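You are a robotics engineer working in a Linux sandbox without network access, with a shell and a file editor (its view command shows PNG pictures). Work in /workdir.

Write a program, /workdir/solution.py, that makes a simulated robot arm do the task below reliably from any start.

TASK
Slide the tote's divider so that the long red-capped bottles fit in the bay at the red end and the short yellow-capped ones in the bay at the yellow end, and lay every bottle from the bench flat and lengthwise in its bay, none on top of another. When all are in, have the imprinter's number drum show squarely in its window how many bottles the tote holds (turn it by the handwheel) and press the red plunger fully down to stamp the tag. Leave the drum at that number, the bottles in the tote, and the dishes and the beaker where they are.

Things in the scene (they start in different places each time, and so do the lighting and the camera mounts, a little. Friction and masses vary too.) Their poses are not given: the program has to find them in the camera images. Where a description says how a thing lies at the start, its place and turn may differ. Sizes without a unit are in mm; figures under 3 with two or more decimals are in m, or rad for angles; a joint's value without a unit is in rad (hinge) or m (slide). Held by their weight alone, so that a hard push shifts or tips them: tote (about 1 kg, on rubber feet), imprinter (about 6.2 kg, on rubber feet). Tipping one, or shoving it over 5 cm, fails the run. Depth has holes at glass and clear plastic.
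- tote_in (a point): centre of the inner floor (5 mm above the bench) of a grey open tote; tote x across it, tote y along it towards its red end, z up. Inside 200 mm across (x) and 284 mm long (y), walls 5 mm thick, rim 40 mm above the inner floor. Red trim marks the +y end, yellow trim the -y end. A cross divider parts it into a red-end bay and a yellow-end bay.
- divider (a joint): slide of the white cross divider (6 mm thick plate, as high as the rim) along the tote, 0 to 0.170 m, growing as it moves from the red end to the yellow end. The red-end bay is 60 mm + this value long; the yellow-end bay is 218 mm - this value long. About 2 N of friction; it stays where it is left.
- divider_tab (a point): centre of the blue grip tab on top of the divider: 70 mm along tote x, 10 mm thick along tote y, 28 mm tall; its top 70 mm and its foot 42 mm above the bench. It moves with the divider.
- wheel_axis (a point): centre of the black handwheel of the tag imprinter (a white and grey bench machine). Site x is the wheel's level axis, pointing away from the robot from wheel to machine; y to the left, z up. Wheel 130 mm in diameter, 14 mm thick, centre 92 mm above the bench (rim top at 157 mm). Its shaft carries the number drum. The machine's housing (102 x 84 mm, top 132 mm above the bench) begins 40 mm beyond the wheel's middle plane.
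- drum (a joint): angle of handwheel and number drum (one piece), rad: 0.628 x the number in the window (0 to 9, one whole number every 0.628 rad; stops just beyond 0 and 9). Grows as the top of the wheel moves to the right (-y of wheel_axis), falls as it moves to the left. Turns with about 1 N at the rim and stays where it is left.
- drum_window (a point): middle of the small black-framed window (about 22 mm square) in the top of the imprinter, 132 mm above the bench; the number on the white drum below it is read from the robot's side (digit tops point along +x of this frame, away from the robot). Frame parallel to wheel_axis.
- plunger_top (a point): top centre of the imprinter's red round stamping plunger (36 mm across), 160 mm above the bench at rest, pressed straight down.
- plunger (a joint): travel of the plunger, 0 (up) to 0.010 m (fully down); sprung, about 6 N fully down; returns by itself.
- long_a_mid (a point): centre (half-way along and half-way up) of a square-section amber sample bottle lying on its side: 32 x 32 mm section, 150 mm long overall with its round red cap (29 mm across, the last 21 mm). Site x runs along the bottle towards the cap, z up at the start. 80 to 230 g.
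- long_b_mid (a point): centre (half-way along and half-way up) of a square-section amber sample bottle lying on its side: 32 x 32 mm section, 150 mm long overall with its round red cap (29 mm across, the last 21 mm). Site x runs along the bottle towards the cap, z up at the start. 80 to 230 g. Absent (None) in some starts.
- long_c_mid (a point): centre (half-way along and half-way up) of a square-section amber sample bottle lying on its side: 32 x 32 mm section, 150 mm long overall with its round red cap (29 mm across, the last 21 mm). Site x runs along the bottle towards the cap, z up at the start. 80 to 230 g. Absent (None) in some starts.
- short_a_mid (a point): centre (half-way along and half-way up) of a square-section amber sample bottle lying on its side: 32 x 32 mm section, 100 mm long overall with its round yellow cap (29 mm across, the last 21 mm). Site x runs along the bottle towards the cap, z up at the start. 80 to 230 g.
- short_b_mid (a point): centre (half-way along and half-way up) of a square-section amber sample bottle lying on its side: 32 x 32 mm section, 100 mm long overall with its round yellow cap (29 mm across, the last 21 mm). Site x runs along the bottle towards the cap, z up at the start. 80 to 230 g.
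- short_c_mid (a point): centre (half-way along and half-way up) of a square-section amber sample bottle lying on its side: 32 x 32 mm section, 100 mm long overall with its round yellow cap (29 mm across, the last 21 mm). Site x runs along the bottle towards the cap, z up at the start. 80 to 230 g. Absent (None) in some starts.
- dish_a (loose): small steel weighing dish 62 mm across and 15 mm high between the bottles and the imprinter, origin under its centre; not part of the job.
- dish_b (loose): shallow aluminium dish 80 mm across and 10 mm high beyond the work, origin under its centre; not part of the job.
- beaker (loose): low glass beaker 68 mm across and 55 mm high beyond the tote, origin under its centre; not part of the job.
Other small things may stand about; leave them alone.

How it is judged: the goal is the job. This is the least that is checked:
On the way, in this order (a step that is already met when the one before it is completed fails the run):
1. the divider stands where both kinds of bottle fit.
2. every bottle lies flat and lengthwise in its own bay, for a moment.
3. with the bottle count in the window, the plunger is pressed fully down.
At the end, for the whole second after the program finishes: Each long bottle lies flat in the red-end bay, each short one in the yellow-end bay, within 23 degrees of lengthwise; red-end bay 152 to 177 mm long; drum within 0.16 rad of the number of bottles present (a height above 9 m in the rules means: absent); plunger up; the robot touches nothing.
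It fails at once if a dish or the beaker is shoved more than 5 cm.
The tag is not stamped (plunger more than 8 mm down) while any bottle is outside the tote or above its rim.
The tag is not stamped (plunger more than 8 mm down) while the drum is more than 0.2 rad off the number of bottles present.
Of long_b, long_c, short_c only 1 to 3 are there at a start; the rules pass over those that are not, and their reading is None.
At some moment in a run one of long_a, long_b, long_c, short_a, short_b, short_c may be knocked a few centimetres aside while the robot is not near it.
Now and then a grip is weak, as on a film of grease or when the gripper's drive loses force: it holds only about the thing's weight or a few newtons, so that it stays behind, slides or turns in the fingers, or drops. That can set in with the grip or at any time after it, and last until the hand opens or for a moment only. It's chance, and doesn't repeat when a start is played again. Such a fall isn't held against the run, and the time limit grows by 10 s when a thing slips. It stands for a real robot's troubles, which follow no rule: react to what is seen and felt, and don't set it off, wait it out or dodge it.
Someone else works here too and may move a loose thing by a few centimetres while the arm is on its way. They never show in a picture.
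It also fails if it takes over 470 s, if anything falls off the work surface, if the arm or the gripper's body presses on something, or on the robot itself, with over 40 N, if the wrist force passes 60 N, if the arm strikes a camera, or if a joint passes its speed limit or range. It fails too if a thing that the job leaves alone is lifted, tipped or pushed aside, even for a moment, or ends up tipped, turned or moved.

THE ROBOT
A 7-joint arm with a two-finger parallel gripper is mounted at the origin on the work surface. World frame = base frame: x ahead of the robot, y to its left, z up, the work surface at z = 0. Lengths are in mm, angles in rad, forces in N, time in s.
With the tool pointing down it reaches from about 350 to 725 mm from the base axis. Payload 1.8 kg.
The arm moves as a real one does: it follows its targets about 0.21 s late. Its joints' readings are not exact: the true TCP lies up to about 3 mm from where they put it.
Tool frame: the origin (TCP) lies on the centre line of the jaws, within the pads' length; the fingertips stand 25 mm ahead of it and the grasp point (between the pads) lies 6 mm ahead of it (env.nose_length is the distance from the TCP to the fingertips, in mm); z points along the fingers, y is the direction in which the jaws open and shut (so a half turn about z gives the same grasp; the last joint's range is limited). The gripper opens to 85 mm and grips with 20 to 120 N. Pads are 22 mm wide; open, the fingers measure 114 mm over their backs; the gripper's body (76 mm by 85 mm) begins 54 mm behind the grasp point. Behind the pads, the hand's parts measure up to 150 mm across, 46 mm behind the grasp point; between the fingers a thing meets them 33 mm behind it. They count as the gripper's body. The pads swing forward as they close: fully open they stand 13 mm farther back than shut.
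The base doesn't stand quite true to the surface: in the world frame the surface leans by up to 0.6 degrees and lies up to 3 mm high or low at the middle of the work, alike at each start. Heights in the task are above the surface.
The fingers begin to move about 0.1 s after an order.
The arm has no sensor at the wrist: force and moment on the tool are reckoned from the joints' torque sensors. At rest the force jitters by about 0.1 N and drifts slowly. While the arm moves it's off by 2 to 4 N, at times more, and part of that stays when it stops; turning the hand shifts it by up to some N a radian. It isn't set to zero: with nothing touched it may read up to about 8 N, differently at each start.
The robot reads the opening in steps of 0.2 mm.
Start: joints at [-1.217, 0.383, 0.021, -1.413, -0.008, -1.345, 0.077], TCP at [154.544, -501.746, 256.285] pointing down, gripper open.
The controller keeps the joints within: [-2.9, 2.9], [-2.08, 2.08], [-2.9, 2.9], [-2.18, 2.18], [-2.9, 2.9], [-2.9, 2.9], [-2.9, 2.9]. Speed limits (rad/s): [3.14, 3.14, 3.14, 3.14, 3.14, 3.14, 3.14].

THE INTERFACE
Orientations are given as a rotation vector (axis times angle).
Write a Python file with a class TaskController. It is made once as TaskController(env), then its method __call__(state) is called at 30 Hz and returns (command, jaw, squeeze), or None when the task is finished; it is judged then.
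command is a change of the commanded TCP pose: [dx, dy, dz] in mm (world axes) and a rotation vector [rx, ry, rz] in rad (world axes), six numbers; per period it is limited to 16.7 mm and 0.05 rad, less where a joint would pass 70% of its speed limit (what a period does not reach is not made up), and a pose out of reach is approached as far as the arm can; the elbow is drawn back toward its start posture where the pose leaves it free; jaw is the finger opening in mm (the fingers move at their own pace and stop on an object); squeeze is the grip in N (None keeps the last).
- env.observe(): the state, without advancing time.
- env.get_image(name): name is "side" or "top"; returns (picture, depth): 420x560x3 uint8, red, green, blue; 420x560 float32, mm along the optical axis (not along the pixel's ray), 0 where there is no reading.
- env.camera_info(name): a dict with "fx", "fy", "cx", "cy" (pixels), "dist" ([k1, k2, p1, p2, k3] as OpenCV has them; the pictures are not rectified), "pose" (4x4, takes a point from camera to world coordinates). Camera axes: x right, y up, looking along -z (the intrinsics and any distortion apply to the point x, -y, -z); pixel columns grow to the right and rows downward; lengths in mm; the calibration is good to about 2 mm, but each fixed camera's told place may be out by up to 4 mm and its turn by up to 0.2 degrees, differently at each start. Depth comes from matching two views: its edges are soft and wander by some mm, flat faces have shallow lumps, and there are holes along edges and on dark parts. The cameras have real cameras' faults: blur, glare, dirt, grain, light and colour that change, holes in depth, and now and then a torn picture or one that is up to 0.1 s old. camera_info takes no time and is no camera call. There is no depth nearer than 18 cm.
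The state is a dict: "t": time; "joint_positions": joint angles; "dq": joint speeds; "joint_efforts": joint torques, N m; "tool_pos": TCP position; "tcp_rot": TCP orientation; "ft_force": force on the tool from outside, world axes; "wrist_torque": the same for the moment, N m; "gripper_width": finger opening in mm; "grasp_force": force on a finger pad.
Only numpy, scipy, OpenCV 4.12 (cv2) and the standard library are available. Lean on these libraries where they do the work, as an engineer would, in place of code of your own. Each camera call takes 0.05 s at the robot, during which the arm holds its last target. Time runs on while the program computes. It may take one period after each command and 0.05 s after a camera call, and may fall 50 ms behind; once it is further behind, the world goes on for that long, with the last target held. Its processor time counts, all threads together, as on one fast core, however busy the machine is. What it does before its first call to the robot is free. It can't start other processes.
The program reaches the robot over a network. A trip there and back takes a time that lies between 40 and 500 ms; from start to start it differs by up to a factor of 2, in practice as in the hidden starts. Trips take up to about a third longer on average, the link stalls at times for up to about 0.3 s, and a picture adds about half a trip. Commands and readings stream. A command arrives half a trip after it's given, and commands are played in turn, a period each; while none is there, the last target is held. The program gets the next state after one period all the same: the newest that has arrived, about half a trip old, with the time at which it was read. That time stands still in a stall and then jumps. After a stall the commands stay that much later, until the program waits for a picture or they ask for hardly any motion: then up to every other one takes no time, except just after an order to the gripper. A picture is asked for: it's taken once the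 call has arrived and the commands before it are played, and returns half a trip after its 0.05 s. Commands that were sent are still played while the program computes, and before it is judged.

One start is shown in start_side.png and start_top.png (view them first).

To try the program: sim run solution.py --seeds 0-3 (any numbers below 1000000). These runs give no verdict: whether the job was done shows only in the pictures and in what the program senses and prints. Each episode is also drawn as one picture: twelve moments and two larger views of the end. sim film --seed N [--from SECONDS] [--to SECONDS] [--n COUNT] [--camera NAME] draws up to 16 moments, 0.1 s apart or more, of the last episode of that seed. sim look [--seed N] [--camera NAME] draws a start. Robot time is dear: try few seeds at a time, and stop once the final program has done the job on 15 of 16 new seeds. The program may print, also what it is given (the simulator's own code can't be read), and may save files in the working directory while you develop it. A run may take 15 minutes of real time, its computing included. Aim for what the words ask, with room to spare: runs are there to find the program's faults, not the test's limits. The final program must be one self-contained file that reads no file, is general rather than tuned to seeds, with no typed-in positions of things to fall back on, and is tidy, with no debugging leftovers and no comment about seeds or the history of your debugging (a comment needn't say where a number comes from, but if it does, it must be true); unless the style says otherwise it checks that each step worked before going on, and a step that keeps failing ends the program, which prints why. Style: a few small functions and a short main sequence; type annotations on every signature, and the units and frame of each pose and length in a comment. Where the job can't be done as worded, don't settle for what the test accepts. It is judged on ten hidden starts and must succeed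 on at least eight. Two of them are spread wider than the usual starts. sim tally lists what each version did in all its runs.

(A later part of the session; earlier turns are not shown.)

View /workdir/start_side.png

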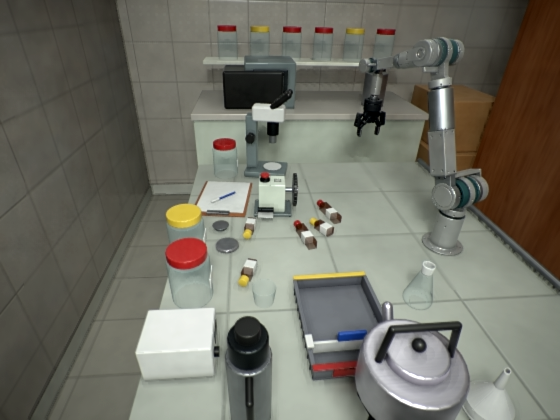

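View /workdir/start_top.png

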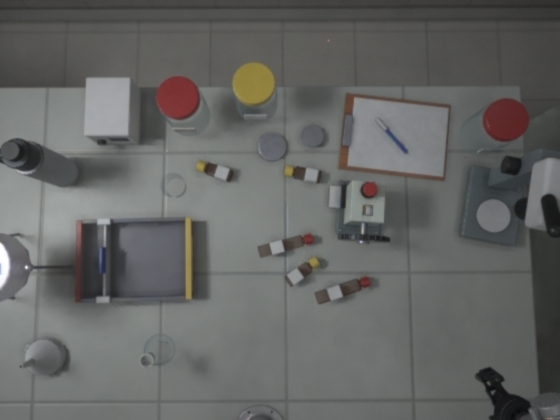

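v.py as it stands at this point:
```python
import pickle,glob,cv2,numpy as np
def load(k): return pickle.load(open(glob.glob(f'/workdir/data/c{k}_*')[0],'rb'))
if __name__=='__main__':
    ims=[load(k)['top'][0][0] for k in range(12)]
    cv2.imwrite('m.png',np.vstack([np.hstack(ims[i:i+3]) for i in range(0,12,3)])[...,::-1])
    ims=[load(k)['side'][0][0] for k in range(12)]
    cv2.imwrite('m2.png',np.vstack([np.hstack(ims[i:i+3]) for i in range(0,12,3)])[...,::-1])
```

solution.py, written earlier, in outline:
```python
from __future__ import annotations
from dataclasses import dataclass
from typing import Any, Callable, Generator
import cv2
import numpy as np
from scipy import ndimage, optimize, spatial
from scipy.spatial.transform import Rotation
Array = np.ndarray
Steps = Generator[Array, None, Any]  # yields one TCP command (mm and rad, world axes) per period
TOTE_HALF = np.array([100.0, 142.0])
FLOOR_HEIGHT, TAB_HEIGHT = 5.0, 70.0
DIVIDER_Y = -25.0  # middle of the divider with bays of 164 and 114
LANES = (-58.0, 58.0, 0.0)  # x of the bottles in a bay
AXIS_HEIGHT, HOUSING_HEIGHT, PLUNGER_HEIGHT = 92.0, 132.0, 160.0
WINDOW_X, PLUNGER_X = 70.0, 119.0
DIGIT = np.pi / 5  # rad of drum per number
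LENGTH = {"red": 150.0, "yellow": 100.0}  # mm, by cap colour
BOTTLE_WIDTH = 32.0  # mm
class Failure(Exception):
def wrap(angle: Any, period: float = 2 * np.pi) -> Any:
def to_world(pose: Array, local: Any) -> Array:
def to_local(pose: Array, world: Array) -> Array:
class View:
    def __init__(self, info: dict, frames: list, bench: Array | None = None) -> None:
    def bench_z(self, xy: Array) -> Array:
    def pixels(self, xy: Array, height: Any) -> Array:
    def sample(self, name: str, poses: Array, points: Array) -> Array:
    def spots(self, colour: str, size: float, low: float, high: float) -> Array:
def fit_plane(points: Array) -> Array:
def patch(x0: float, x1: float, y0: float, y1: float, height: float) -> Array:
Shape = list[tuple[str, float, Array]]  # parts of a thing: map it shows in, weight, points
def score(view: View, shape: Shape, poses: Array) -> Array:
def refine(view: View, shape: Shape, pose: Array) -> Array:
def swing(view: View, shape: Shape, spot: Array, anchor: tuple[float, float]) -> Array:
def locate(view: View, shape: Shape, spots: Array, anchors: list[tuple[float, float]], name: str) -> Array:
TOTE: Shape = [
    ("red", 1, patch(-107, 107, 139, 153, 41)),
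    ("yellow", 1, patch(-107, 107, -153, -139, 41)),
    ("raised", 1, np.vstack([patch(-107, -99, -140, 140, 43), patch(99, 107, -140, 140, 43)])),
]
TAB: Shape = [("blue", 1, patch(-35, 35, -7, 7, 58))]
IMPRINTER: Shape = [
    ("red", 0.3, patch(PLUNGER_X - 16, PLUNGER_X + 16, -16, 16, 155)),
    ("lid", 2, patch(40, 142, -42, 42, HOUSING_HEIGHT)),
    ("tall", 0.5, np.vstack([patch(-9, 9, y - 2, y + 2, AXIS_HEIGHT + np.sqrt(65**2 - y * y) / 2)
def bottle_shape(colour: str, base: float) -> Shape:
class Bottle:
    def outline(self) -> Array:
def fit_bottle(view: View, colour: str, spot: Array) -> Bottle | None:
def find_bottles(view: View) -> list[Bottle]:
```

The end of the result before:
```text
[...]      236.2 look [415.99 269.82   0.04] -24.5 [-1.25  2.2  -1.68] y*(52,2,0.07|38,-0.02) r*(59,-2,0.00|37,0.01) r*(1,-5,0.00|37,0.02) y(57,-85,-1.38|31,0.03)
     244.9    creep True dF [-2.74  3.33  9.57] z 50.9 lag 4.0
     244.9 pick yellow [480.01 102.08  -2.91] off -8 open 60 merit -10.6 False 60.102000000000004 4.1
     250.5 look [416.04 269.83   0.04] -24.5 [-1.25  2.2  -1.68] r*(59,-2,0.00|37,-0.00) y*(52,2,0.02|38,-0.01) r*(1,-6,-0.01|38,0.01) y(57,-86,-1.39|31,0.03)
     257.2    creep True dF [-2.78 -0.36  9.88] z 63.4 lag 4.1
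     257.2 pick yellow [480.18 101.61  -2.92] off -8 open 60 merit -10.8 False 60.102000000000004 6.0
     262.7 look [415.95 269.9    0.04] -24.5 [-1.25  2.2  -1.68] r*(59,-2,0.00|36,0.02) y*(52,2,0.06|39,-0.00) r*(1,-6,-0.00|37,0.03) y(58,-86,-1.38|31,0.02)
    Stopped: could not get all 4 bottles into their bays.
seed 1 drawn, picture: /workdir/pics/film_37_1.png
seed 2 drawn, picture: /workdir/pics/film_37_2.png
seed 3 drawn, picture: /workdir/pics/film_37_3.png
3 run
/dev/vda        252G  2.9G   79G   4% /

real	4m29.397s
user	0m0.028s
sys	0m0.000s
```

```bash
cd /workdir; cat > tr.py <<'E'
import pickle,sys,numpy as np
from scipy.spatial.transform import Rotation as R
np.set_printoptions(precision=1,suppress=True,linewidth=200)
L=pickle.load(open('logs/%s.pkl'%sys.argv[1],'rb'));a,b=map(float,sys.argv[2:4]);n=int(sys.argv[4]) if len(sys.argv)>4 else 8
for h,s,j in [x for x in L['trace'] if a<=x[1]['t']<=b][::n]:
    r=R.from_euler("ZYX", [h[3], -h[4], np.pi])
    print('%.2f'%s['t'],h[:3],h[3:].round(2).tolist(),'e',s['tool_pos']-h[:3],1000*(R.from_rotvec(s['tcp_rot'])*r.inv()).as_rotvec(),'F',s['ft_force'],j,'%.1f %.1f'%(s['gripper_width'],s['grasp_force']))
E
python3 tr.py 393_232 0 10 25; echo; python3 tr.py 393_232 18 27; echo;  python3 tr.py 393_232 239 249 7
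```

View /workdir/pics/film_37_3.png

```text
2.47 [ 158.3 -499.9  254.3] [-1.27, 0.0] e [ 0.  0. -0.] [  5.9 -12.   -0. ] F [-1.  -1.6 -0.1] 85.0 85.4 0.0
3.32 [ 201.9 -295.7  285.2] [-0.75, 0.0] e [ -41.1 -178.4  -24.5] [  -6.9    5.6 -452.6] F [-0.6 -2.   0.1] 85.0 85.0 0.0
4.15 [260.6 -20.8 326.9] [-0.05, 0.0] e [ -41.9 -189.   -23.8] [ -10.2   -5.7 -484. ] F [ 1.   0.5 -0.2] 85.0 85.0 0.0
4.97 [317.5  67.9 253.1] [0.06, 0.0] e [-60.7 -70.9  77.1] [ -9.5   0.2 -62.5] F [ 1.4  1.  -0.2] 0.0 75.0 0.0
5.82 [402.3 177.5 124.4] [0.15, 0.0] e [-52.3 -76.2  86.4] [-14.7  -7.2 -81. ] F [ 0.9  1.5 -0.4] 0.0 0.0 0.0
6.62 [402.3 177.5  46. ] [0.15, 0.0] e [-0.4 -1.5 55.6] [ -9.4 -10.9  -5.6] F [2.3 2.9 0.9] 0.0 0.0 0.0
7.44 [402.3 177.5  46. ] [0.15, 0.0] e [-5.8 -3.1  1.2] [-15.1  -0.5   0.1] F [0.9 2.2 0.1] 0.0 0.0 0.0
8.31 [402.3 177.5  46. ] [0.15, 0.0] e [-3.3 -3.5  2. ] [-13.4  -3.5  -3.1] F [1.4 2.3 1.1] 0.0 0.0 0.0
9.15 [402.3 177.5  46. ] [0.15, 0.0] e [-3.8 -1.8  2. ] [-12.6  -4.    0.2] F [0.9 2.2 1.3] 0.0 0.0 0.0
9.94 [402.3 177.5  43. ] [0.15, 0.0] e [ 0.2 -0.6  3. ] [-0.2 -0.2 -1.3] F [-0.3  2.5  1.7] 0.0 0.0 0.0

18.00 [388.8 266.   86.8] [0.15, 0.0] e [ 0.1 -0.   3.7] [ 0.  -0.1 -0.1] F [-1.2  3.2  0.6] 40.0 40.1 0.0
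18.26 [388.8 266.   83.8] [0.15, 0.0] e [ 0.  -0.   4.4] [-0.  -0.  -0.1] F [-0.5  2.2  0.9] 40.0 40.1 0.0
18.54 [388.8 266.   82.7] [0.15, 0.0] e [ 0.1 -0.   4.2] [ 0.  -0.2 -0.1] F [-1.   2.2  1.2] 40.0 40.1 0.0
18.79 [388.8 266.   80.3] [0.15, 0.0] e [ 0.  -0.   4.4] [-0.  -0.  -0.1] F [-0.2  1.7  0.5] 40.0 40.1 0.0
19.06 [388.8 266.   78.5] [0.15, 0.0] e [ 0.1 -0.1  4.4] [-0.  -0.1 -0.1] F [0.1 0.8 0.7] 40.0 40.1 0.0
19.35 [388.8 266.   77.3] [0.15, 0.0] e [ 0.  -0.   3.6] [-0.  -0.1 -0.1] F [0.9 0.9 0.6] 40.0 40.1 0.0
19.54 [388.8 266.   77.3] [0.15, 0.0] e [ 0.1 -0.1  2.2] [-0.  -0.1 -0.1] F [0.8 0.3 0.3] 40.0 40.1 0.0
19.88 [388.8 266.   77.3] [0.15, 0.0] e [ 0.  -0.1  0.3] [-0.  -0.1 -0.1] F [ 0.3 -0.   0.1] 0.0 40.1 0.0
20.14 [388.8 266.   77.3] [0.15, 0.0] e [ 0.  -0.1  0. ] [ 0.  -0.1 -0.1] F [0.3 0.1 0.1] 0.0 40.1 0.0
20.38 [388.8 266.   77.3] [0.15, 0.0] e [-0.  -0.1 -0. ] [-0.1 -0.  -0.1] F [ 0.3  0.1 -0.1] 0.0 23.1 0.0
20.63 [388.8 266.   77.3] [0.15, 0.0] e [ 0.4 -1.7  0. ] [-3.7 -0.7 -1.3] F [-0.7 -2.8  3.2] 0.0 9.4 24.3
20.95 [389.9 259.   77.3] [0.15, 0.0] e [-0.7  5.4 -0. ] [-2.2 -0.  -1.3] F [-0.8 -2.4  4. ] 0.0 9.4 24.4
21.21 [392.4 242.7  77.4] [0.15, 0.0] e [-3.2 21.7 -0.1] [-2.7 -0.4 -1.3] F [-0.5 -3.2  5. ] 0.0 9.4 24.5
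21.45 [395.2 224.2  77.5] [0.15, 0.0] e [-6.1 40.3 -0.3] [ 2.4  0.7 -0.7] F [-2.1 -1.2 11.5] 0.0 9.4 25.5
21.75 [397.3 210.6  77.6] [0.15, 0.0] e [-6.7 44.3 -0.2] [ 9.5 -0.6  3. ] F [-0.5  3.9  9.6] 0.0 9.4 26.2
21.98 [397.7 207.7  77.6] [0.15, 0.0] e [-4.8 32.5 -0.1] [ 9.3 -0.3  2.8] F [-2.2  4.1  8.4] 0.0 9.4 26.2
22.24 [397.7 207.7  77.6] [0.15, 0.0] e [-2.4 17.  -0. ] [ 8.9 -0.   2.5] F [-0.7  4.3 10.5] 0.0 9.4 26.2
22.54 [397.7 207.7  77.6] [0.15, 0.0] e [-1.2  9.2  0. ] [ 8.5 -0.   2.4] F [-1.3  4.7 11.3] 0.0 9.4 26.1
22.77 [397.7 207.7  77.6] [0.15, 0.0] e [-1.1  8.5  0.1] [ 8.5 -0.1  2.6] F [-1.3  5.  11.3] 0.0 9.4 26.1
23.08 [397.7 207.7  77.6] [0.15, 0.0] e [-1.1  8.4  0.1] [ 8.5 -0.1  2.6] F [-1.4  5.2 11.5] 0.0 9.4 26.1
23.27 [397.7 207.7  77.6] [0.15, 0.0] e [-1.1  8.4  0.1] [ 8.5 -0.1  2.6] F [-1.3  5.1 11.5] 0.0 9.4 26.1
23.59 [397.7 207.7  77.6] [0.15, 0.0] e [-1.1  8.4  0.1] [ 8.5 -0.1  2.6] F [-1.4  5.2 11.5] 0.0 9.4 26.1
23.88 [397.7 207.7  77.6] [0.15, 0.0] e [-1.1  8.4  0.1] [ 8.5 -0.1  2.6] F [-1.3  5.2 11.5] 0.0 9.4 26.1
24.12 [397.7 207.7  77.6] [0.15, 0.0] e [-1.1  8.4  0.1] [ 8.5 -0.1  2.6] F [-1.3  5.1 11.4] 0.0 9.4 26.1
24.41 [397.7 207.7  77.6] [0.15, 0.0] e [-1.1  8.4  0.1] [ 8.5 -0.1  2.6] F [-1.4  5.1 11.5] 0.0 9.4 26.1
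24.68 [397.7 207.7  77.6] [0.15, 0.0] e [-1.1  8.4  0.1] [ 8.5 -0.1  2.6] F [-1.3  5.2 11.5] 0.0 9.4 26.1
24.93 [397.7 207.7  77.6] [0.15, 0.0] e [-1.1  8.4  0.1] [ 8.5 -0.1  2.6] F [-1.4  5.2 11.5] 40 9.4 26.1
25.20 [397.7 207.7  77.6] [0.15, 0.0] e [-1.1  8.4  0.1] [ 8.5 -0.1  2.6] F [-1.3  5.1 11.5] 40 9.4 26.1
25.48 [397.7 207.7  77.6] [0.15, 0.0] e [-0.5  5.8 -0.8] [ 5.3 -1.4  4. ] F [1.1 3.5 1.7] 40 24.0 0.0
25.73 [397.7 207.7  87. ] [0.15, 0.0] e [  0.4  -0.2 -10.6] [ 0.1  1.3 -3. ] F [2.8 3.7 0.2] 40 40.1 0.0
25.99 [397.7 207.7 109.5] [0.15, 0.0] e [  0.3  -0.4 -32.3] [ 0.4  0.4 -2.5] F [ 2.5  4.1 -0.2] 40 40.1 0.0
26.28 [386.9 190.8 127.9] [0.14, 0.0] e [  8.5  14.8 -45.8] [-2.1  5.7 10. ] F [ 2.1  3.1 -1.7] 40 40.1 0.0
26.53 [355.7 142.  179.6] [0.1, 0.0] e [ 41.9  64.6 -77.5] [-0.3  0.6 46.4] F [ 1.8  1.4 -1.7] 40 40.1 0.0
26.79 [316.5  80.6 244.6] [0.06, 0.0] e [  78.5  120.9 -124.4] [ 4.4 -8.7 88. ] F [ 2.4  3.1 -0.1] 40 40.1 0.0

239.00 [ 395.4 -466.   191.2] [-1.28, 0.0] e [ 1.5 -0.5 14.7] [-2.1 -3.1 -0.1] F [ 1.8 -0.2 -0.6] 34.0 34.0 0.0
239.30 [ 395.4 -466.   191.2] [-1.28, 0.0] e [ 0.3 -0.2  0.9] [-0.1  0.2 -0.1] F [-0.7  0.  -1. ] 34.0 34.0 0.0
239.52 [ 395.4 -466.   187.7] [-1.28, 0.0] e [ 0.  -0.   1.4] [ 2.2  2.7 -0.1] F [-1.  -0.6 -0.4] 34.0 34.0 0.0
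239.76 [ 395.4 -466.   185.3] [-1.28, 0.0] e [-0.  -0.1  4.9] [ 1.   1.4 -0.1] F [-0.5 -0.5 -1.1] 34.0 34.0 0.0
239.97 [ 395.4 -466.   185.3] [-1.28, 0.0] e [-0.  -0.1  4.7] [ 0.1  0.3 -0.1] F [-0.2 -0.6 -0.9] 34.0 34.0 0.0
240.23 [ 395.4 -466.   182.9] [-1.28, 0.0] e [-0.   0.1  3.6] [ 0.2  0.1 -0. ] F [-0.7  0.1 -0.4] 34.0 34.0 0.0
240.43 [ 395.4 -466.   181.2] [-1.28, 0.0] e [-0.  -0.   4.4] [-0.   0.1 -0. ] F [-0.6  0.4 -0.7] 34.0 34.0 0.0
240.69 [ 395.4 -466.   180.6] [-1.28, 0.0] e [-0.  -0.   4.3] [-0.2 -0.  -0. ] F [-0.3  1.  -0.4] 34.0 34.0 0.0
240.93 [ 395.4 -466.   178.2] [-1.28, 0.0] e [-0.   0.   4.1] [0.1 0.2 0. ] F [-0.6  0.3 -0.4] 34.0 34.0 0.0
241.18 [ 395.4 -466.   177. ] [-1.28, 0.0] e [-0.  -0.   4.3] [-0.1  0.  -0. ] F [-1.   0.2 -0.5] 34.0 34.0 0.0
241.37 [ 395.4 -466.   176.5] [-1.28, 0.0] e [-0.  -0.   3.8] [-0.1 -0.   0. ] F [-1.1  0.  -0.6] 34.0 34.0 0.0
241.62 [ 395.4 -466.   174.1] [-1.28, 0.0] e [-0.   0.   3.9] [-0. -0. -0.] F [-1.7 -0.6 -0.6] 34.0 34.0 0.0
241.87 [ 395.4 -466.   172.9] [-1.28, 0.0] e [-0. -0.  4.] [-0.   0.1  0. ] F [-1.3 -0.8 -1.1] 34.0 34.0 0.0
242.09 [ 395.4 -466.   171.7] [-1.28, 0.0] e [0.  0.  3.8] [-0.1 -0.1 -0. ] F [-1.3 -0.6 -0.9] 34.0 34.0 0.0
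242.29 [ 395.4 -466.   170. ] [-1.28, 0.0] e [ 0.  -0.   4.2] [-0.3 -0.3 -0. ] F [-0.8 -0.1 -0.3] 34.0 34.0 0.0
242.56 [ 395.4 -466.   168.8] [-1.28, 0.0] e [ 0.  -0.   3.9] [-0.3 -0.2  0. ] F [-1.1 -0.8 -0. ] 34.0 34.0 0.0
242.77 [ 395.4 -466.   168.2] [-1.28, 0.0] e [ 0.  -0.   3.3] [-0.4 -0.4 -0. ] F [-0.6 -0.8  0.5] 34.0 34.0 0.0
243.03 [ 395.4 -466.   168.2] [-1.28, 0.0] e [ 0. -0.  2.] [-0.7 -0.6  0. ] F [-1.  -0.4  0.3] 34.0 34.0 0.0
243.26 [ 395.4 -466.   168.2] [-1.28, 0.0] e [ 0.  -0.   0.9] [-0.8 -0.7  0. ] F [-0.7 -0.1  0. ] 34.0 34.0 0.0
243.47 [ 395.4 -466.   168.2] [-1.28, 0.0] e [ 0.  -0.   0.4] [-0.5 -0.4  0. ] F [-0.5 -0.4  0.3] 0.0 34.0 0.0
243.73 [ 395.4 -466.   168.2] [-1.28, 0.0] e [0. 0. 0.] [-0.1 -0.   0. ] F [-0.4 -0.5  0. ] 0.0 34.0 0.0
243.95 [ 395.4 -466.   168.2] [-1.28, 0.0] e [-0.   0.  -0.3] [0.3 0.4 0. ] F [-0.6 -0.6 -0.2] 0.0 23.2 0.0
244.18 [ 395.4 -466.   168.2] [-1.28, 0.0] e [ 2.7  1.3 -0.2] [ 2.3 -5.6 -1.6] F [ 1.5 -0.2  3.2] 0.0 13.4 24.0
244.35 [ 394.2 -461.9  168.1] [-1.28, 0.06] e [ 4.  -2.8 -0.1] [58.4 13.7  1. ] F [ 1.5 -0.4  3.4] 0.0 13.4 23.9
244.66 [ 392.8 -457.1  167.6] [-1.28, 0.13] e [ 5.3 -7.6  0.4] [126.5  31.7   1.1] F [ 4.2 -1.   2.6] 0.0 13.4 23.9
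244.90 [ 391.6 -453.   166.9] [-1.28, 0.19] e [  6.  -10.3   1. ] [164.9  42.3   2.1] F [ 5.6 -1.7  3. ] 0.0 13.4 24.0
245.10 [ 390.6 -449.6  166.2] [-1.28, 0.24] e [  6.1 -10.2   1.5] [164.   42.3   2.2] F [ 5.7 -1.5  2.3] 0.0 13.4 23.8
245.38 [ 389.2 -445.   164.8] [-1.28, 0.31] e [ 5.9 -9.4  2. ] [153.   40.1   2.4] F [ 5.1 -1.5  0.9] 0.0 13.4 23.6
245.60 [ 388.1 -441.1  163.4] [-1.28, 0.37] e [ 5.9 -9.4  2.5] [153.5  40.9   3.1] F [ 5.5 -1.9 -0.7] 0.0 13.4 23.4
245.84 [ 386.9 -437.3  161.7] [-1.28, 0.43] e [ 5.9 -9.2  3. ] [152.3  41.2   3.2] F [ 7.5 -2.9 -2.3] 0.0 13.4 23.3
246.07 [ 385.7 -433.   159.4] [-1.28, 0.5] e [ 5.9 -9.4  3.7] [155.8  43.5   3.5] F [ 6.7 -1.  -3.9] 0.0 13.4 23.0
246.25 [ 384.6 -429.4  157.3] [-1.28, 0.56] e [ 6.  -9.8  4.5] [163.1  46.6   3.9] F [ 7.7 -2.4 -3.2] 0.0 13.4 22.9
246.51 [ 383.6 -426.   154.9] [-1.28, 0.62] e [ 5.7 -8.8  4.6] [149.   43.9   4.4] F [ 7.5 -5.  -4.3] 0.0 13.4 22.6
246.76 [ 383.4 -425.4  154.5] [-1.28, 0.63] e [ 4.5 -5.4  2.9] [99.8 28.4  6.5] F [ 11.1 -13.1 -16. ] 34 13.4 20.8
246.98 [ 383.4 -425.4  154.5] [-1.28, 0.63] e [ 3.5 -2.4  0.8] [48.9 13.6  6.3] F [ 11.5 -12.5 -14.7] 34 13.4 21.2
247.23 [ 383.4 -425.4  154.5] [-1.28, 0.63] e [-1.3  0.3 -0. ] [ 9.2 11.3  3.1] F [1.9 0.5 0.5] 34 21.9 0.7
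247.45 [ 382.1 -421.1  160.7] [-1.28, 0.63] e [-3.3 -7.  -5.5] [ 0.1  6.1 -4.8] F [-2.1  1.2  1.4] 34 34.0 0.0
247.63 [ 376.8 -403.3  186.2] [-1.28, 0.63] e [  4.3 -22.7 -32.1] [ 0.8  3.4 -2.2] F [-0.7  1.1  1. ] 34 34.0 0.0
247.88 [ 374.2 -394.4  198.9] [-1.28, 0.63] e [  7.7 -30.1 -45.2] [ 1.4  3.2 -0.3] F [-0.4  1.3  0.7] 34 34.0 0.0
248.17 [ 370.2 -379.9  203.8] [-1.24, 0.61] e [ 10.7 -32.9 -30.6] [-23.   -7.3 -46.7] F [-0.3  0.2 -2.2] 34 34.0 0.0
248.32 [ 357.1 -332.8  219.4] [-1.08, 0.53] e [ 21.1 -70.  -31. ] [ -92.   -40.2 -199.8] F [-0.6  0.  -0.1] 34 34.0 0.0
248.63 [ 338.2 -264.3  242.2] [-0.86, 0.42] e [  34.1 -125.9  -41.8] [-176.3  -96.7 -404.7] F [0.7 0.2 1.4] 34 34.0 0.0
248.87 [ 316.5 -185.8  268.3] [-0.6, 0.3] e [  46.5 -175.6  -57.7] [-219.  -174.1 -565.5] F [0.7 0.1 0.7] 34 34.0 0.0
```

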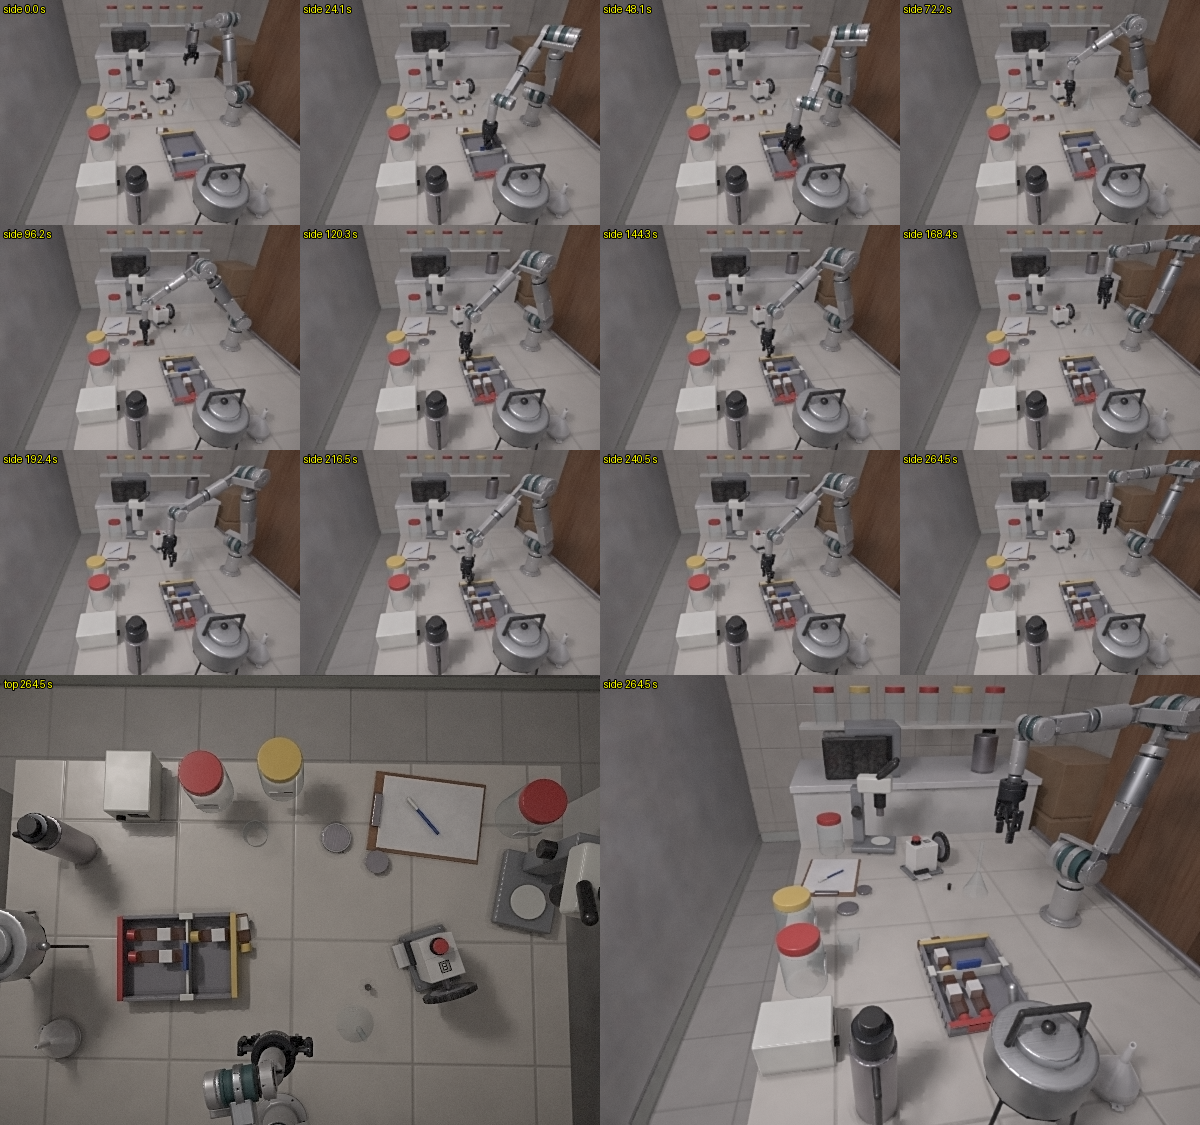

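```bash
cd /workdir; cat > dr2.py <<'E'
from v import *; from solution import *; import sys,glob
from multiprocessing import Pool
np.set_printoptions(precision=2,suppress=True,linewidth=200)
def views(f):
    L=pickle.load(open(f,'rb'))
    for v in L['views']:
        if isinstance(v,dict) and 'imp' in v:
            yield View(v['info'],[(a,d.astype(np.float32)/8) for a,d in pickle.load(open(v['frames'],'rb'))],v['bench']),v['imp']
G0=dict(ix=11.5,iy=10.3,fw=2.,fh=1.,wall=3.,R=37.,dh=8.,dw=4.4,sw=1.1,tail=0.,dx=0.,ts=1.5)
def misfit(s,angle,fit,G,gam,full=False):
    x, y = np.moveaxis(s.xy - fit[:2], 2, 0)
    def outline(d,hx,hy): return box(x + d * s.slant[0], y + d * s.slant[1], hx,hy)
    ix,iy,fw=G['ix'],G['iy'],G['fw']
    frame = np.maximum(outline(-G['fh'], ix+fw, iy+fw), outline(0, ix+fw, iy+fw))
    hole = np.minimum(outline(-G['fh'], ix,iy), outline(0, ix,iy))
    drum = np.minimum(hole, outline(G['wall'], ix,iy)); Rr=G['R']
    drop, lean = 40, np.arctan(s.slant[1])
    around = np.arcsin(np.clip((y + drop * s.slant[1]) * np.cos(lean) / Rr, -1, 1)) - lean
    up = x + s.slant[0] * (drop - Rr * np.cos(around))-G['dx']
    number = np.round((around + angle) / DIGIT).astype(int)
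    left = (around + angle - number * DIGIT) * Rr
    ink = np.zeros_like(x); dh,dw,sw=G['dh'],G['dw'],G['sw']
    S={"a": (dh, 0, sw, dw+sw), "g": (0, 0, sw, dw+sw), "d": (-dh, 0, sw, dw+sw),"f": (dh/2, dw, dh/2+sw, sw), "b": (dh/2, -dw, dh/2+sw, sw), "e": (-dh/2, dw, dh/2+sw, sw), "c": (-dh/2, -dw, dh/2+sw, sw)}
    for name, (mu, ml, *half) in S.items():
        lit = np.array([name in n for n in NUMERALS])[number % 10]
        ink = np.maximum(ink, lit * box(up - mu, left - ml, *half))
    lid, white = 1 - frame, drum * (1 - ink)
    L=[lid, frame - hole + drum * ink, hole - drum, white, lid * x / 15, lid * y / 15, white * x / 10, white * y / 10]
    if EXTRA: L+=[lid*np.clip(x/15,0,1)**2, lid*np.clip(x/15,0,1)*y/15, white*((y/10)**2-.3), white*np.clip(x/10,0,1)**2]
    layers = cv2.GaussianBlur(np.dstack(L), (0, 0), 3 * fit[2]); layers=layers*(1-G['tail'])+G['tail']*cv2.GaussianBlur(layers,(0,0),3*G['ts'])
    layers=layers[1::3, 1::3][s.used]
    usual, trust = np.r_[np.array([1, 0.3, 0.5, 0.9])**gam, np.zeros(len(L)-4)], np.array([0, 0.3, 0.3, 0.3, 0.1, 0.1, 0.3, 0.3,.1,.1,.3,.3])[:len(L)]
    terms, wanted = np.vstack([layers, np.diag(trust)]), np.r_[s.seen**gam, trust * usual]
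    return terms @ np.linalg.lstsq(terms, wanted, rcond=None)[0] - wanted
bounds = ([-6, -6, 0.25, -1], [6, 6, 1.2, 7])
def polish(w,z,G,gam): return optimize.least_squares(lambda p: misfit(w,p[3], p[:3],G,gam), z, bounds=bounds,x_scale=[1, 1, 0.2, 0.03], max_nfev=10).x
def run(a):
    global EXTRA
    gam,EXTRA=a; G=dict(G0); keys=list(G)
    Z=[]
    for w,(lo,hi) in zip(Ws,RNG):
        z=np.array([-1,-2.3,.6,0]); A=np.arange(lo,hi,.1)*DIGIT
        for i in range(2): z[3]=min(A,key=lambda a:np.sum(misfit(w,a,z[:3],G,gam)**2)); z=polish(w,z,G,gam)
        Z.append(z)
    for j in range(5):
        sc=[np.linalg.norm(misfit(w,z[3],z[:3],G,gam)) for w,z in zip(Ws,Z)]
        r=optimize.least_squares(lambda g:np.concatenate([misfit(w,z[3],z[:3],dict(zip(keys,g)),gam)/c for w,z,c in zip(Ws,Z,sc)]),[G[k]+1e-3 for k in keys],max_nfev=5)
        G=dict(zip(keys,r.x)); Z=[polish(w,z,G,gam) for w,z in zip(Ws,Z)]
    M=[]
    for w,z in zip(Ws,Z):
        e=np.array([np.sum(misfit(w,a,z[:3],G,gam)**2) for a in DRUM_ANGLES]); near=abs(DRUM_ANGLES-z[3])<.25
        M.append(15*np.log(e[~near].min()/e[near].min()))
    return a,{k:round(float(v),2) for k,v in G.items()},np.median(sc),np.array(M),np.array(Z)
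if __name__=='__main__':
    res=pickle.load(open('res.pkl','rb'))
    Ws=[Window(View(D['info']['top'],D['top'][:3]),res[k][1]) for k in range(32) for D in[load(k)]]; RNG=[(6.8,8.8)]*32
    Ws+=[Window(*v) for v in views('logs/393_232.pkl')]; RNG+=[(7.5,8),(6.8,7.2),(5.8,6.2)]
    for a,G,sc,M,Z in Pool(4).map(run,[(1,0),(1,1),(2.2,0),(2.2,1)]): print(a,G,sc,M.mean(),'\n',M,'\n',Z[:,3]/DIGIT,Z.mean(0),Z.std(0))
E
time OMP_NUM_THREADS=1 OPENBLAS_NUM_THREADS=1 python3 dr2.py
```

```text
multiprocessing.pool.RemoteTraceback: 
"""
Traceback (most recent call last):
  File "/workdir/dr2.py", line 47, in run
    r=optimize.least_squares(lambda g:np.concatenate([misfit(w,z[3],z[:3],dict(zip(keys,g)),gam)/c for w,z,c in zip(Ws,Z,sc)]),[G[k]+1e-3 for k in keys],max_nfev=5)
  File "/workdir/dr2.py", line 47, in <lambda>
    r=optimize.least_squares(lambda g:np.concatenate([misfit(w,z[3],z[:3],dict(zip(keys,g)),gam)/c for w,z,c in zip(Ws,Z,sc)]),[G[k]+1e-3 for k in keys],max_nfev=5)
                                                      ~~~~~~^^^^^^^^^^^^^^^^^^^^^^^^^^^^^^^^^^^^
  File "/workdir/dr2.py", line 30, in misfit
    layers = cv2.GaussianBlur(np.dstack(L), (0, 0), 3 * fit[2]); layers=layers*(1-G['tail'])+G['tail']*cv2.GaussianBlur(layers,(0,0),3*G['ts'])
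                                                                                                       ~~~~~~~~~~~~~~~~^^^^^^^^^^^^^^^^^^^^^^^^
cv2.error: OpenCV(4.12.0) /io/opencv/modules/imgproc/src/smooth.dispatch.cpp:293: error: (-215:Assertion failed) ksize.width > 0 && ksize.width % 2 == 1 && ksize.height > 0 && ksize.height % 2 == 1 in function 'createGaussianKernels'

"""

The above exception was the direct cause of the following exception:

Traceback (most recent call last):
  File "/workdir/dr2.py", line 58, in <module>
    for a,G,sc,M,Z in Pool(4).map(run,[(1,0),(1,1),(2.2,0),(2.2,1)]): print(a,G,sc,M.mean(),'\n',M,'\n',Z[:,3]/DIGIT,Z.mean(0),Z.std(0))
                      ~~~~~~~~~~~^^^^^^^^^^^^^^^^^^^^^^^^^^^^^^^^^^^
cv2.error: OpenCV(4.12.0) /io/opencv/modules/imgproc/src/smooth.dispatch.cpp:293: error: (-215:Assertion failed) ksize.width > 0 && ksize.width % 2 == 1 && ksize.height > 0 && ksize.height % 2 == 1 in function 'createGaussianKernels'


real	0m12.642s
user	0m37.841s
sys	0m0.492s
```

```bash
cd /workdir; sed -i "s/3\*G\['ts'\]/4.5/; s/,ts=1.5//" dr2.py; time OMP_NUM_THREADS=1 OPENBLAS_NUM_THREADS=1 python3 dr2.py
```

```text
(1, 0) {'ix': 11.51, 'iy': 10.39, 'fw': 1.83, 'fh': 2.44, 'wall': 8.42, 'R': 37.03, 'dh': 7.84, 'dw': 4.6, 'sw': 1.22, 'tail': 0.24, 'dx': -0.19} 0.3763473191463947 3.818257269765645 
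 [ 1.35  0.26 10.82  0.24  5.38 -0.92  4.26  2.16  6.67 -2.25 -0.14  8.63  4.33 -1.84  0.42  0.05  3.49 10.91  9.11  8.5   1.46  8.93  2.05  6.9   1.15 -0.02  6.63 -1.61 10.35  3.28 10.06 -0.23  0.32
  8.9   4.06] 
 [8.58 7.79 7.16 8.02 7.38 8.39 7.41 7.87 7.08 7.   7.64 6.92 8.59 7.73 7.81 7.63 8.59 7.2  7.43 7.03 8.53 7.05 8.08 6.95 7.97 7.8  7.38 8.38 7.08 7.45 7.39 8.66 7.79 7.01 5.97] [-0.81 -2.78  0.74  4.79] [0.94 0.76 0.12 0.38]
(1, 1) {'ix': 11.83, 'iy': 11.08, 'fw': 1.34, 'fh': 0.92, 'wall': 4.62, 'R': 37.55, 'dh': 7.7, 'dw': 4.62, 'sw': 0.97, 'tail': 0.15, 'dx': -0.14} 0.2848236703644971 6.547539291960085 
 [ 3.59  0.1   9.45  5.72  8.85  2.1   9.    1.61 12.64  3.31  1.27 12.94  4.99 -0.36  1.98  1.4   5.56 11.76 15.83 13.3   0.63 10.06  8.45 10.06  4.07  0.71  8.95  4.33 15.83  8.29 14.61  0.84  0.13
 11.23  5.93] 
 [8.56 7.77 7.17 8.   7.36 7.98 7.36 7.85 7.05 7.96 7.64 6.89 8.59 8.75 8.8  8.62 8.58 7.21 7.39 7.   8.52 7.03 8.04 6.91 7.95 8.78 7.34 7.96 7.06 7.42 7.34 7.66 7.77 6.96 5.97] [-0.9  -3.    0.68  4.83] [0.88 0.69 0.06 0.42]
(2.2, 0) {'ix': 11.34, 'iy': 10.27, 'fw': 2.37, 'fh': 2.7, 'wall': 12.86, 'R': 36.26, 'dh': 7.69, 'dw': 4.68, 'sw': 1.52, 'tail': 0.14, 'dx': -0.14} 0.5457555092554759 3.92389667805194 
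 [ 0.09  0.12 11.71  1.86  5.1  -0.6   3.93  3.   10.6  -2.55  0.    8.26  1.55 -0.98  0.24 -0.03  0.25  7.44 10.19 11.93  0.03 10.31  3.74  7.21  1.6  -0.01  5.03 -5.11 13.12  3.18 10.67 -0.    0.15
 11.4   3.91] 
 [8.58 7.81 7.14 8.05 7.37 8.42 7.42 7.89 7.07 7.   7.64 6.93 8.59 7.74 7.82 7.63 8.6  7.17 7.43 7.03 8.55 7.05 8.08 6.96 7.98 7.81 7.38 8.41 7.07 7.45 7.39 8.65 7.81 7.01 6.01] [-0.81 -2.74  0.76  4.79] [0.96 0.79 0.12 0.38]
(2.2, 1) {'ix': 11.65, 'iy': 10.83, 'fw': 1.9, 'fh': 1.63, 'wall': 5.44, 'R': 37.36, 'dh': 7.63, 'dw': 4.63, 'sw': 1.31, 'tail': 0.06, 'dx': -0.14} 0.4463756461409536 5.93550121541098 
 [ 1.46 -0.51 11.7   5.09  7.1   3.25  8.82  1.89 13.06  3.54  0.05 12.08  4.87 -0.28  1.36  1.15  5.34 10.85 12.69 12.98  1.77 10.31  7.86  7.79  3.52  0.59  6.94  2.55 16.46  6.57 12.55  0.42 -0.52
 10.55  3.91] 
 [8.57 7.78 7.16 8.01 7.35 7.99 7.37 7.87 7.06 7.96 7.65 6.89 8.59 8.75 8.8  8.62 8.59 7.22 7.4  7.01 8.53 7.03 8.04 6.92 7.95 8.79 7.34 7.98 7.07 7.43 7.35 8.65 7.78 6.97 5.98] [-0.91 -2.88  0.72  4.86] [0.88 0.72 0.06 0.43]

real	0m56.241s
user	3m24.958s
sys	0m0.365s
```

```bash
cd /workdir; python3 - <<'E'
s=open('dr2.py').read()
s=s.replace("    if EXTRA: L+=","    L=L[:4]+[white*y/10]\n    if 0: L+=")
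s=s.replace("np.array([0, 0.3, 0.3, 0.3, 0.1, 0.1, 0.3, 0.3,.1,.1,.3,.3])","np.array([0.1, 0.3, 0.3, 0.3, 0.3])")
s=s.replace("np.vstack([layers, np.diag(trust)]), np.r_[s.seen**gam,","np.vstack([s.W@layers, np.diag(trust)]), np.r_[s.W@s.seen**gam,")
s=s.replace("    Z=[]\n","""    Z=[]
    for w in Ws:
        p=w.xy[1::3,1::3][w.used]; w.W=np.linalg.inv(np.linalg.cholesky(np.eye(len(p))+EXTRA[1]*np.exp(-spatial.distance.cdist(p,p,'sqeuclidean')/2/EXTRA[0]**2)))
""").replace("[(1,0),(1,1),(2.2,0),(2.2,1)]","[(1,(4,2)),(1,(4,10)),(1,(7,10)),(1,(2.5,3))]").replace("ix=11.5,iy=10.3,fw=2.,fh=1.,wall=3.,R=37.,dh=8.,dw=4.4","ix=11.8,iy=11.,fw=1.5,fh=1.,wall=4.,R=37.,dh=7.7,dw=4.6")
open('dr3.py','w').write(s)
E
time OMP_NUM_THREADS=1 OPENBLAS_NUM_THREADS=1 python3 dr3.py
```

```text
(1, (4, 2)) {'ix': 11.67, 'iy': 10.9, 'fw': 1.52, 'fh': 2.02, 'wall': 10.95, 'R': 37.41, 'dh': 7.81, 'dw': 4.65, 'sw': 1.14, 'tail': 0.43, 'dx': -0.13} 0.24162426523089073 3.2841871388110304 
 [ 1.8   0.01  5.12  1.61  3.1   2.2   4.86 -1.24  9.84  0.66 -0.    7.4   1.11  0.16  0.77  0.07  0.26  8.23  8.84  5.73  0.58  5.85  4.5   7.48  3.04  0.42  3.78  2.41  5.92  2.93  7.36  0.    0.01
  5.64  4.51] 
 [8.56 7.77 7.16 8.01 7.37 7.96 7.39 7.85 7.06 7.95 7.63 6.89 8.58 7.73 8.8  8.62 8.57 7.19 7.41 7.01 8.51 7.03 8.04 6.91 7.94 8.79 7.37 7.95 7.07 7.42 7.38 7.64 7.77 6.97 5.96] [-0.84 -3.04  0.6   4.82] [0.86 0.72 0.06 0.4 ]
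(1, (4, 10)) {'ix': 11.54, 'iy': 10.82, 'fw': 1.61, 'fh': 1.14, 'wall': 2.22, 'R': 37.84, 'dh': 7.78, 'dw': 4.55, 'sw': 1.16, 'tail': 0.44, 'dx': -0.06} 0.18355966730276463 3.2054100905716303 
 [ 3.57 -0.03  2.32  1.37  3.55  2.51  3.29 -0.77  7.56  1.1   2.15  6.08  3.6   0.31  1.29  0.94  5.81  7.52  7.68  5.04  0.59  4.6   0.65  6.02  2.83  0.91  2.75  2.5   5.24  5.71  6.96  0.22  0.08
  4.89  3.35] 
 [8.56 8.76 7.17 8.   7.37 7.95 7.38 7.84 7.05 7.94 7.64 6.88 8.58 7.74 8.8  8.63 8.59 7.2  7.41 7.   8.52 7.02 8.03 6.9  7.93 8.78 7.36 7.95 7.07 7.41 7.38 7.65 7.76 6.94 5.94] [-0.9  -3.07  0.58  4.83] [0.82 0.69 0.04 0.42]
(1, (7, 10)) {'ix': 11.68, 'iy': 10.83, 'fw': 1.42, 'fh': 1.01, 'wall': 0.37, 'R': 38.05, 'dh': 7.69, 'dw': 4.58, 'sw': 1.12, 'tail': 0.23, 'dx': -0.07} 0.23495052362339344 5.309033373604307 
 [ 4.85 -0.24  5.24  3.13  6.28  3.07  6.14  1.68 10.75  2.77  4.88  7.98  6.07 -0.73  1.66  1.3   7.42 10.7  12.64  9.69  1.26  7.86  3.43 10.99  3.81  0.57  5.99  4.6   9.24  6.64 11.07  0.87  0.6
  8.27  5.37] 
 [8.56 8.76 7.17 8.   7.38 7.95 7.39 7.85 7.06 7.94 7.64 6.88 8.58 8.75 8.79 8.65 8.59 7.2  7.41 7.   8.53 7.03 8.03 6.9  7.94 8.78 7.37 7.95 7.07 7.43 7.37 7.66 7.76 6.95 5.95] [-0.93 -2.98  0.64  4.85] [0.82 0.69 0.05 0.43]
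(1, (2.5, 3)) {'ix': 11.54, 'iy': 10.68, 'fw': 1.78, 'fh': 1.95, 'wall': 9.43, 'R': 37.46, 'dh': 7.81, 'dw': 4.7, 'sw': 1.14, 'tail': 0.49, 'dx': -0.12} 0.19064302141490447 2.9833968936107698 
 [ 1.78 -0.    5.93  1.23  3.14  1.46  3.92 -0.45  8.86  0.66 -0.    6.98  1.5  -0.    0.52  0.11  1.49  7.09  7.83  4.87  0.29  5.5   4.02  7.15  1.85  0.27  3.57  2.01  3.4   2.89  6.66  0.01  0.
  5.51  4.37] 
 [8.56 7.76 7.16 7.99 7.37 7.96 7.39 7.85 7.06 7.95 7.63 6.89 8.58 7.72 8.8  8.61 8.57 7.19 7.41 7.01 8.52 7.03 8.04 6.9  7.93 8.78 7.37 7.95 7.07 7.42 7.38 7.64 7.77 6.97 5.96] [-0.79 -3.04  0.6   4.81] [0.84 0.72 0.06 0.4 ]

real	0m35.607s
user	2m9.529s
sys	0m0.431s
```

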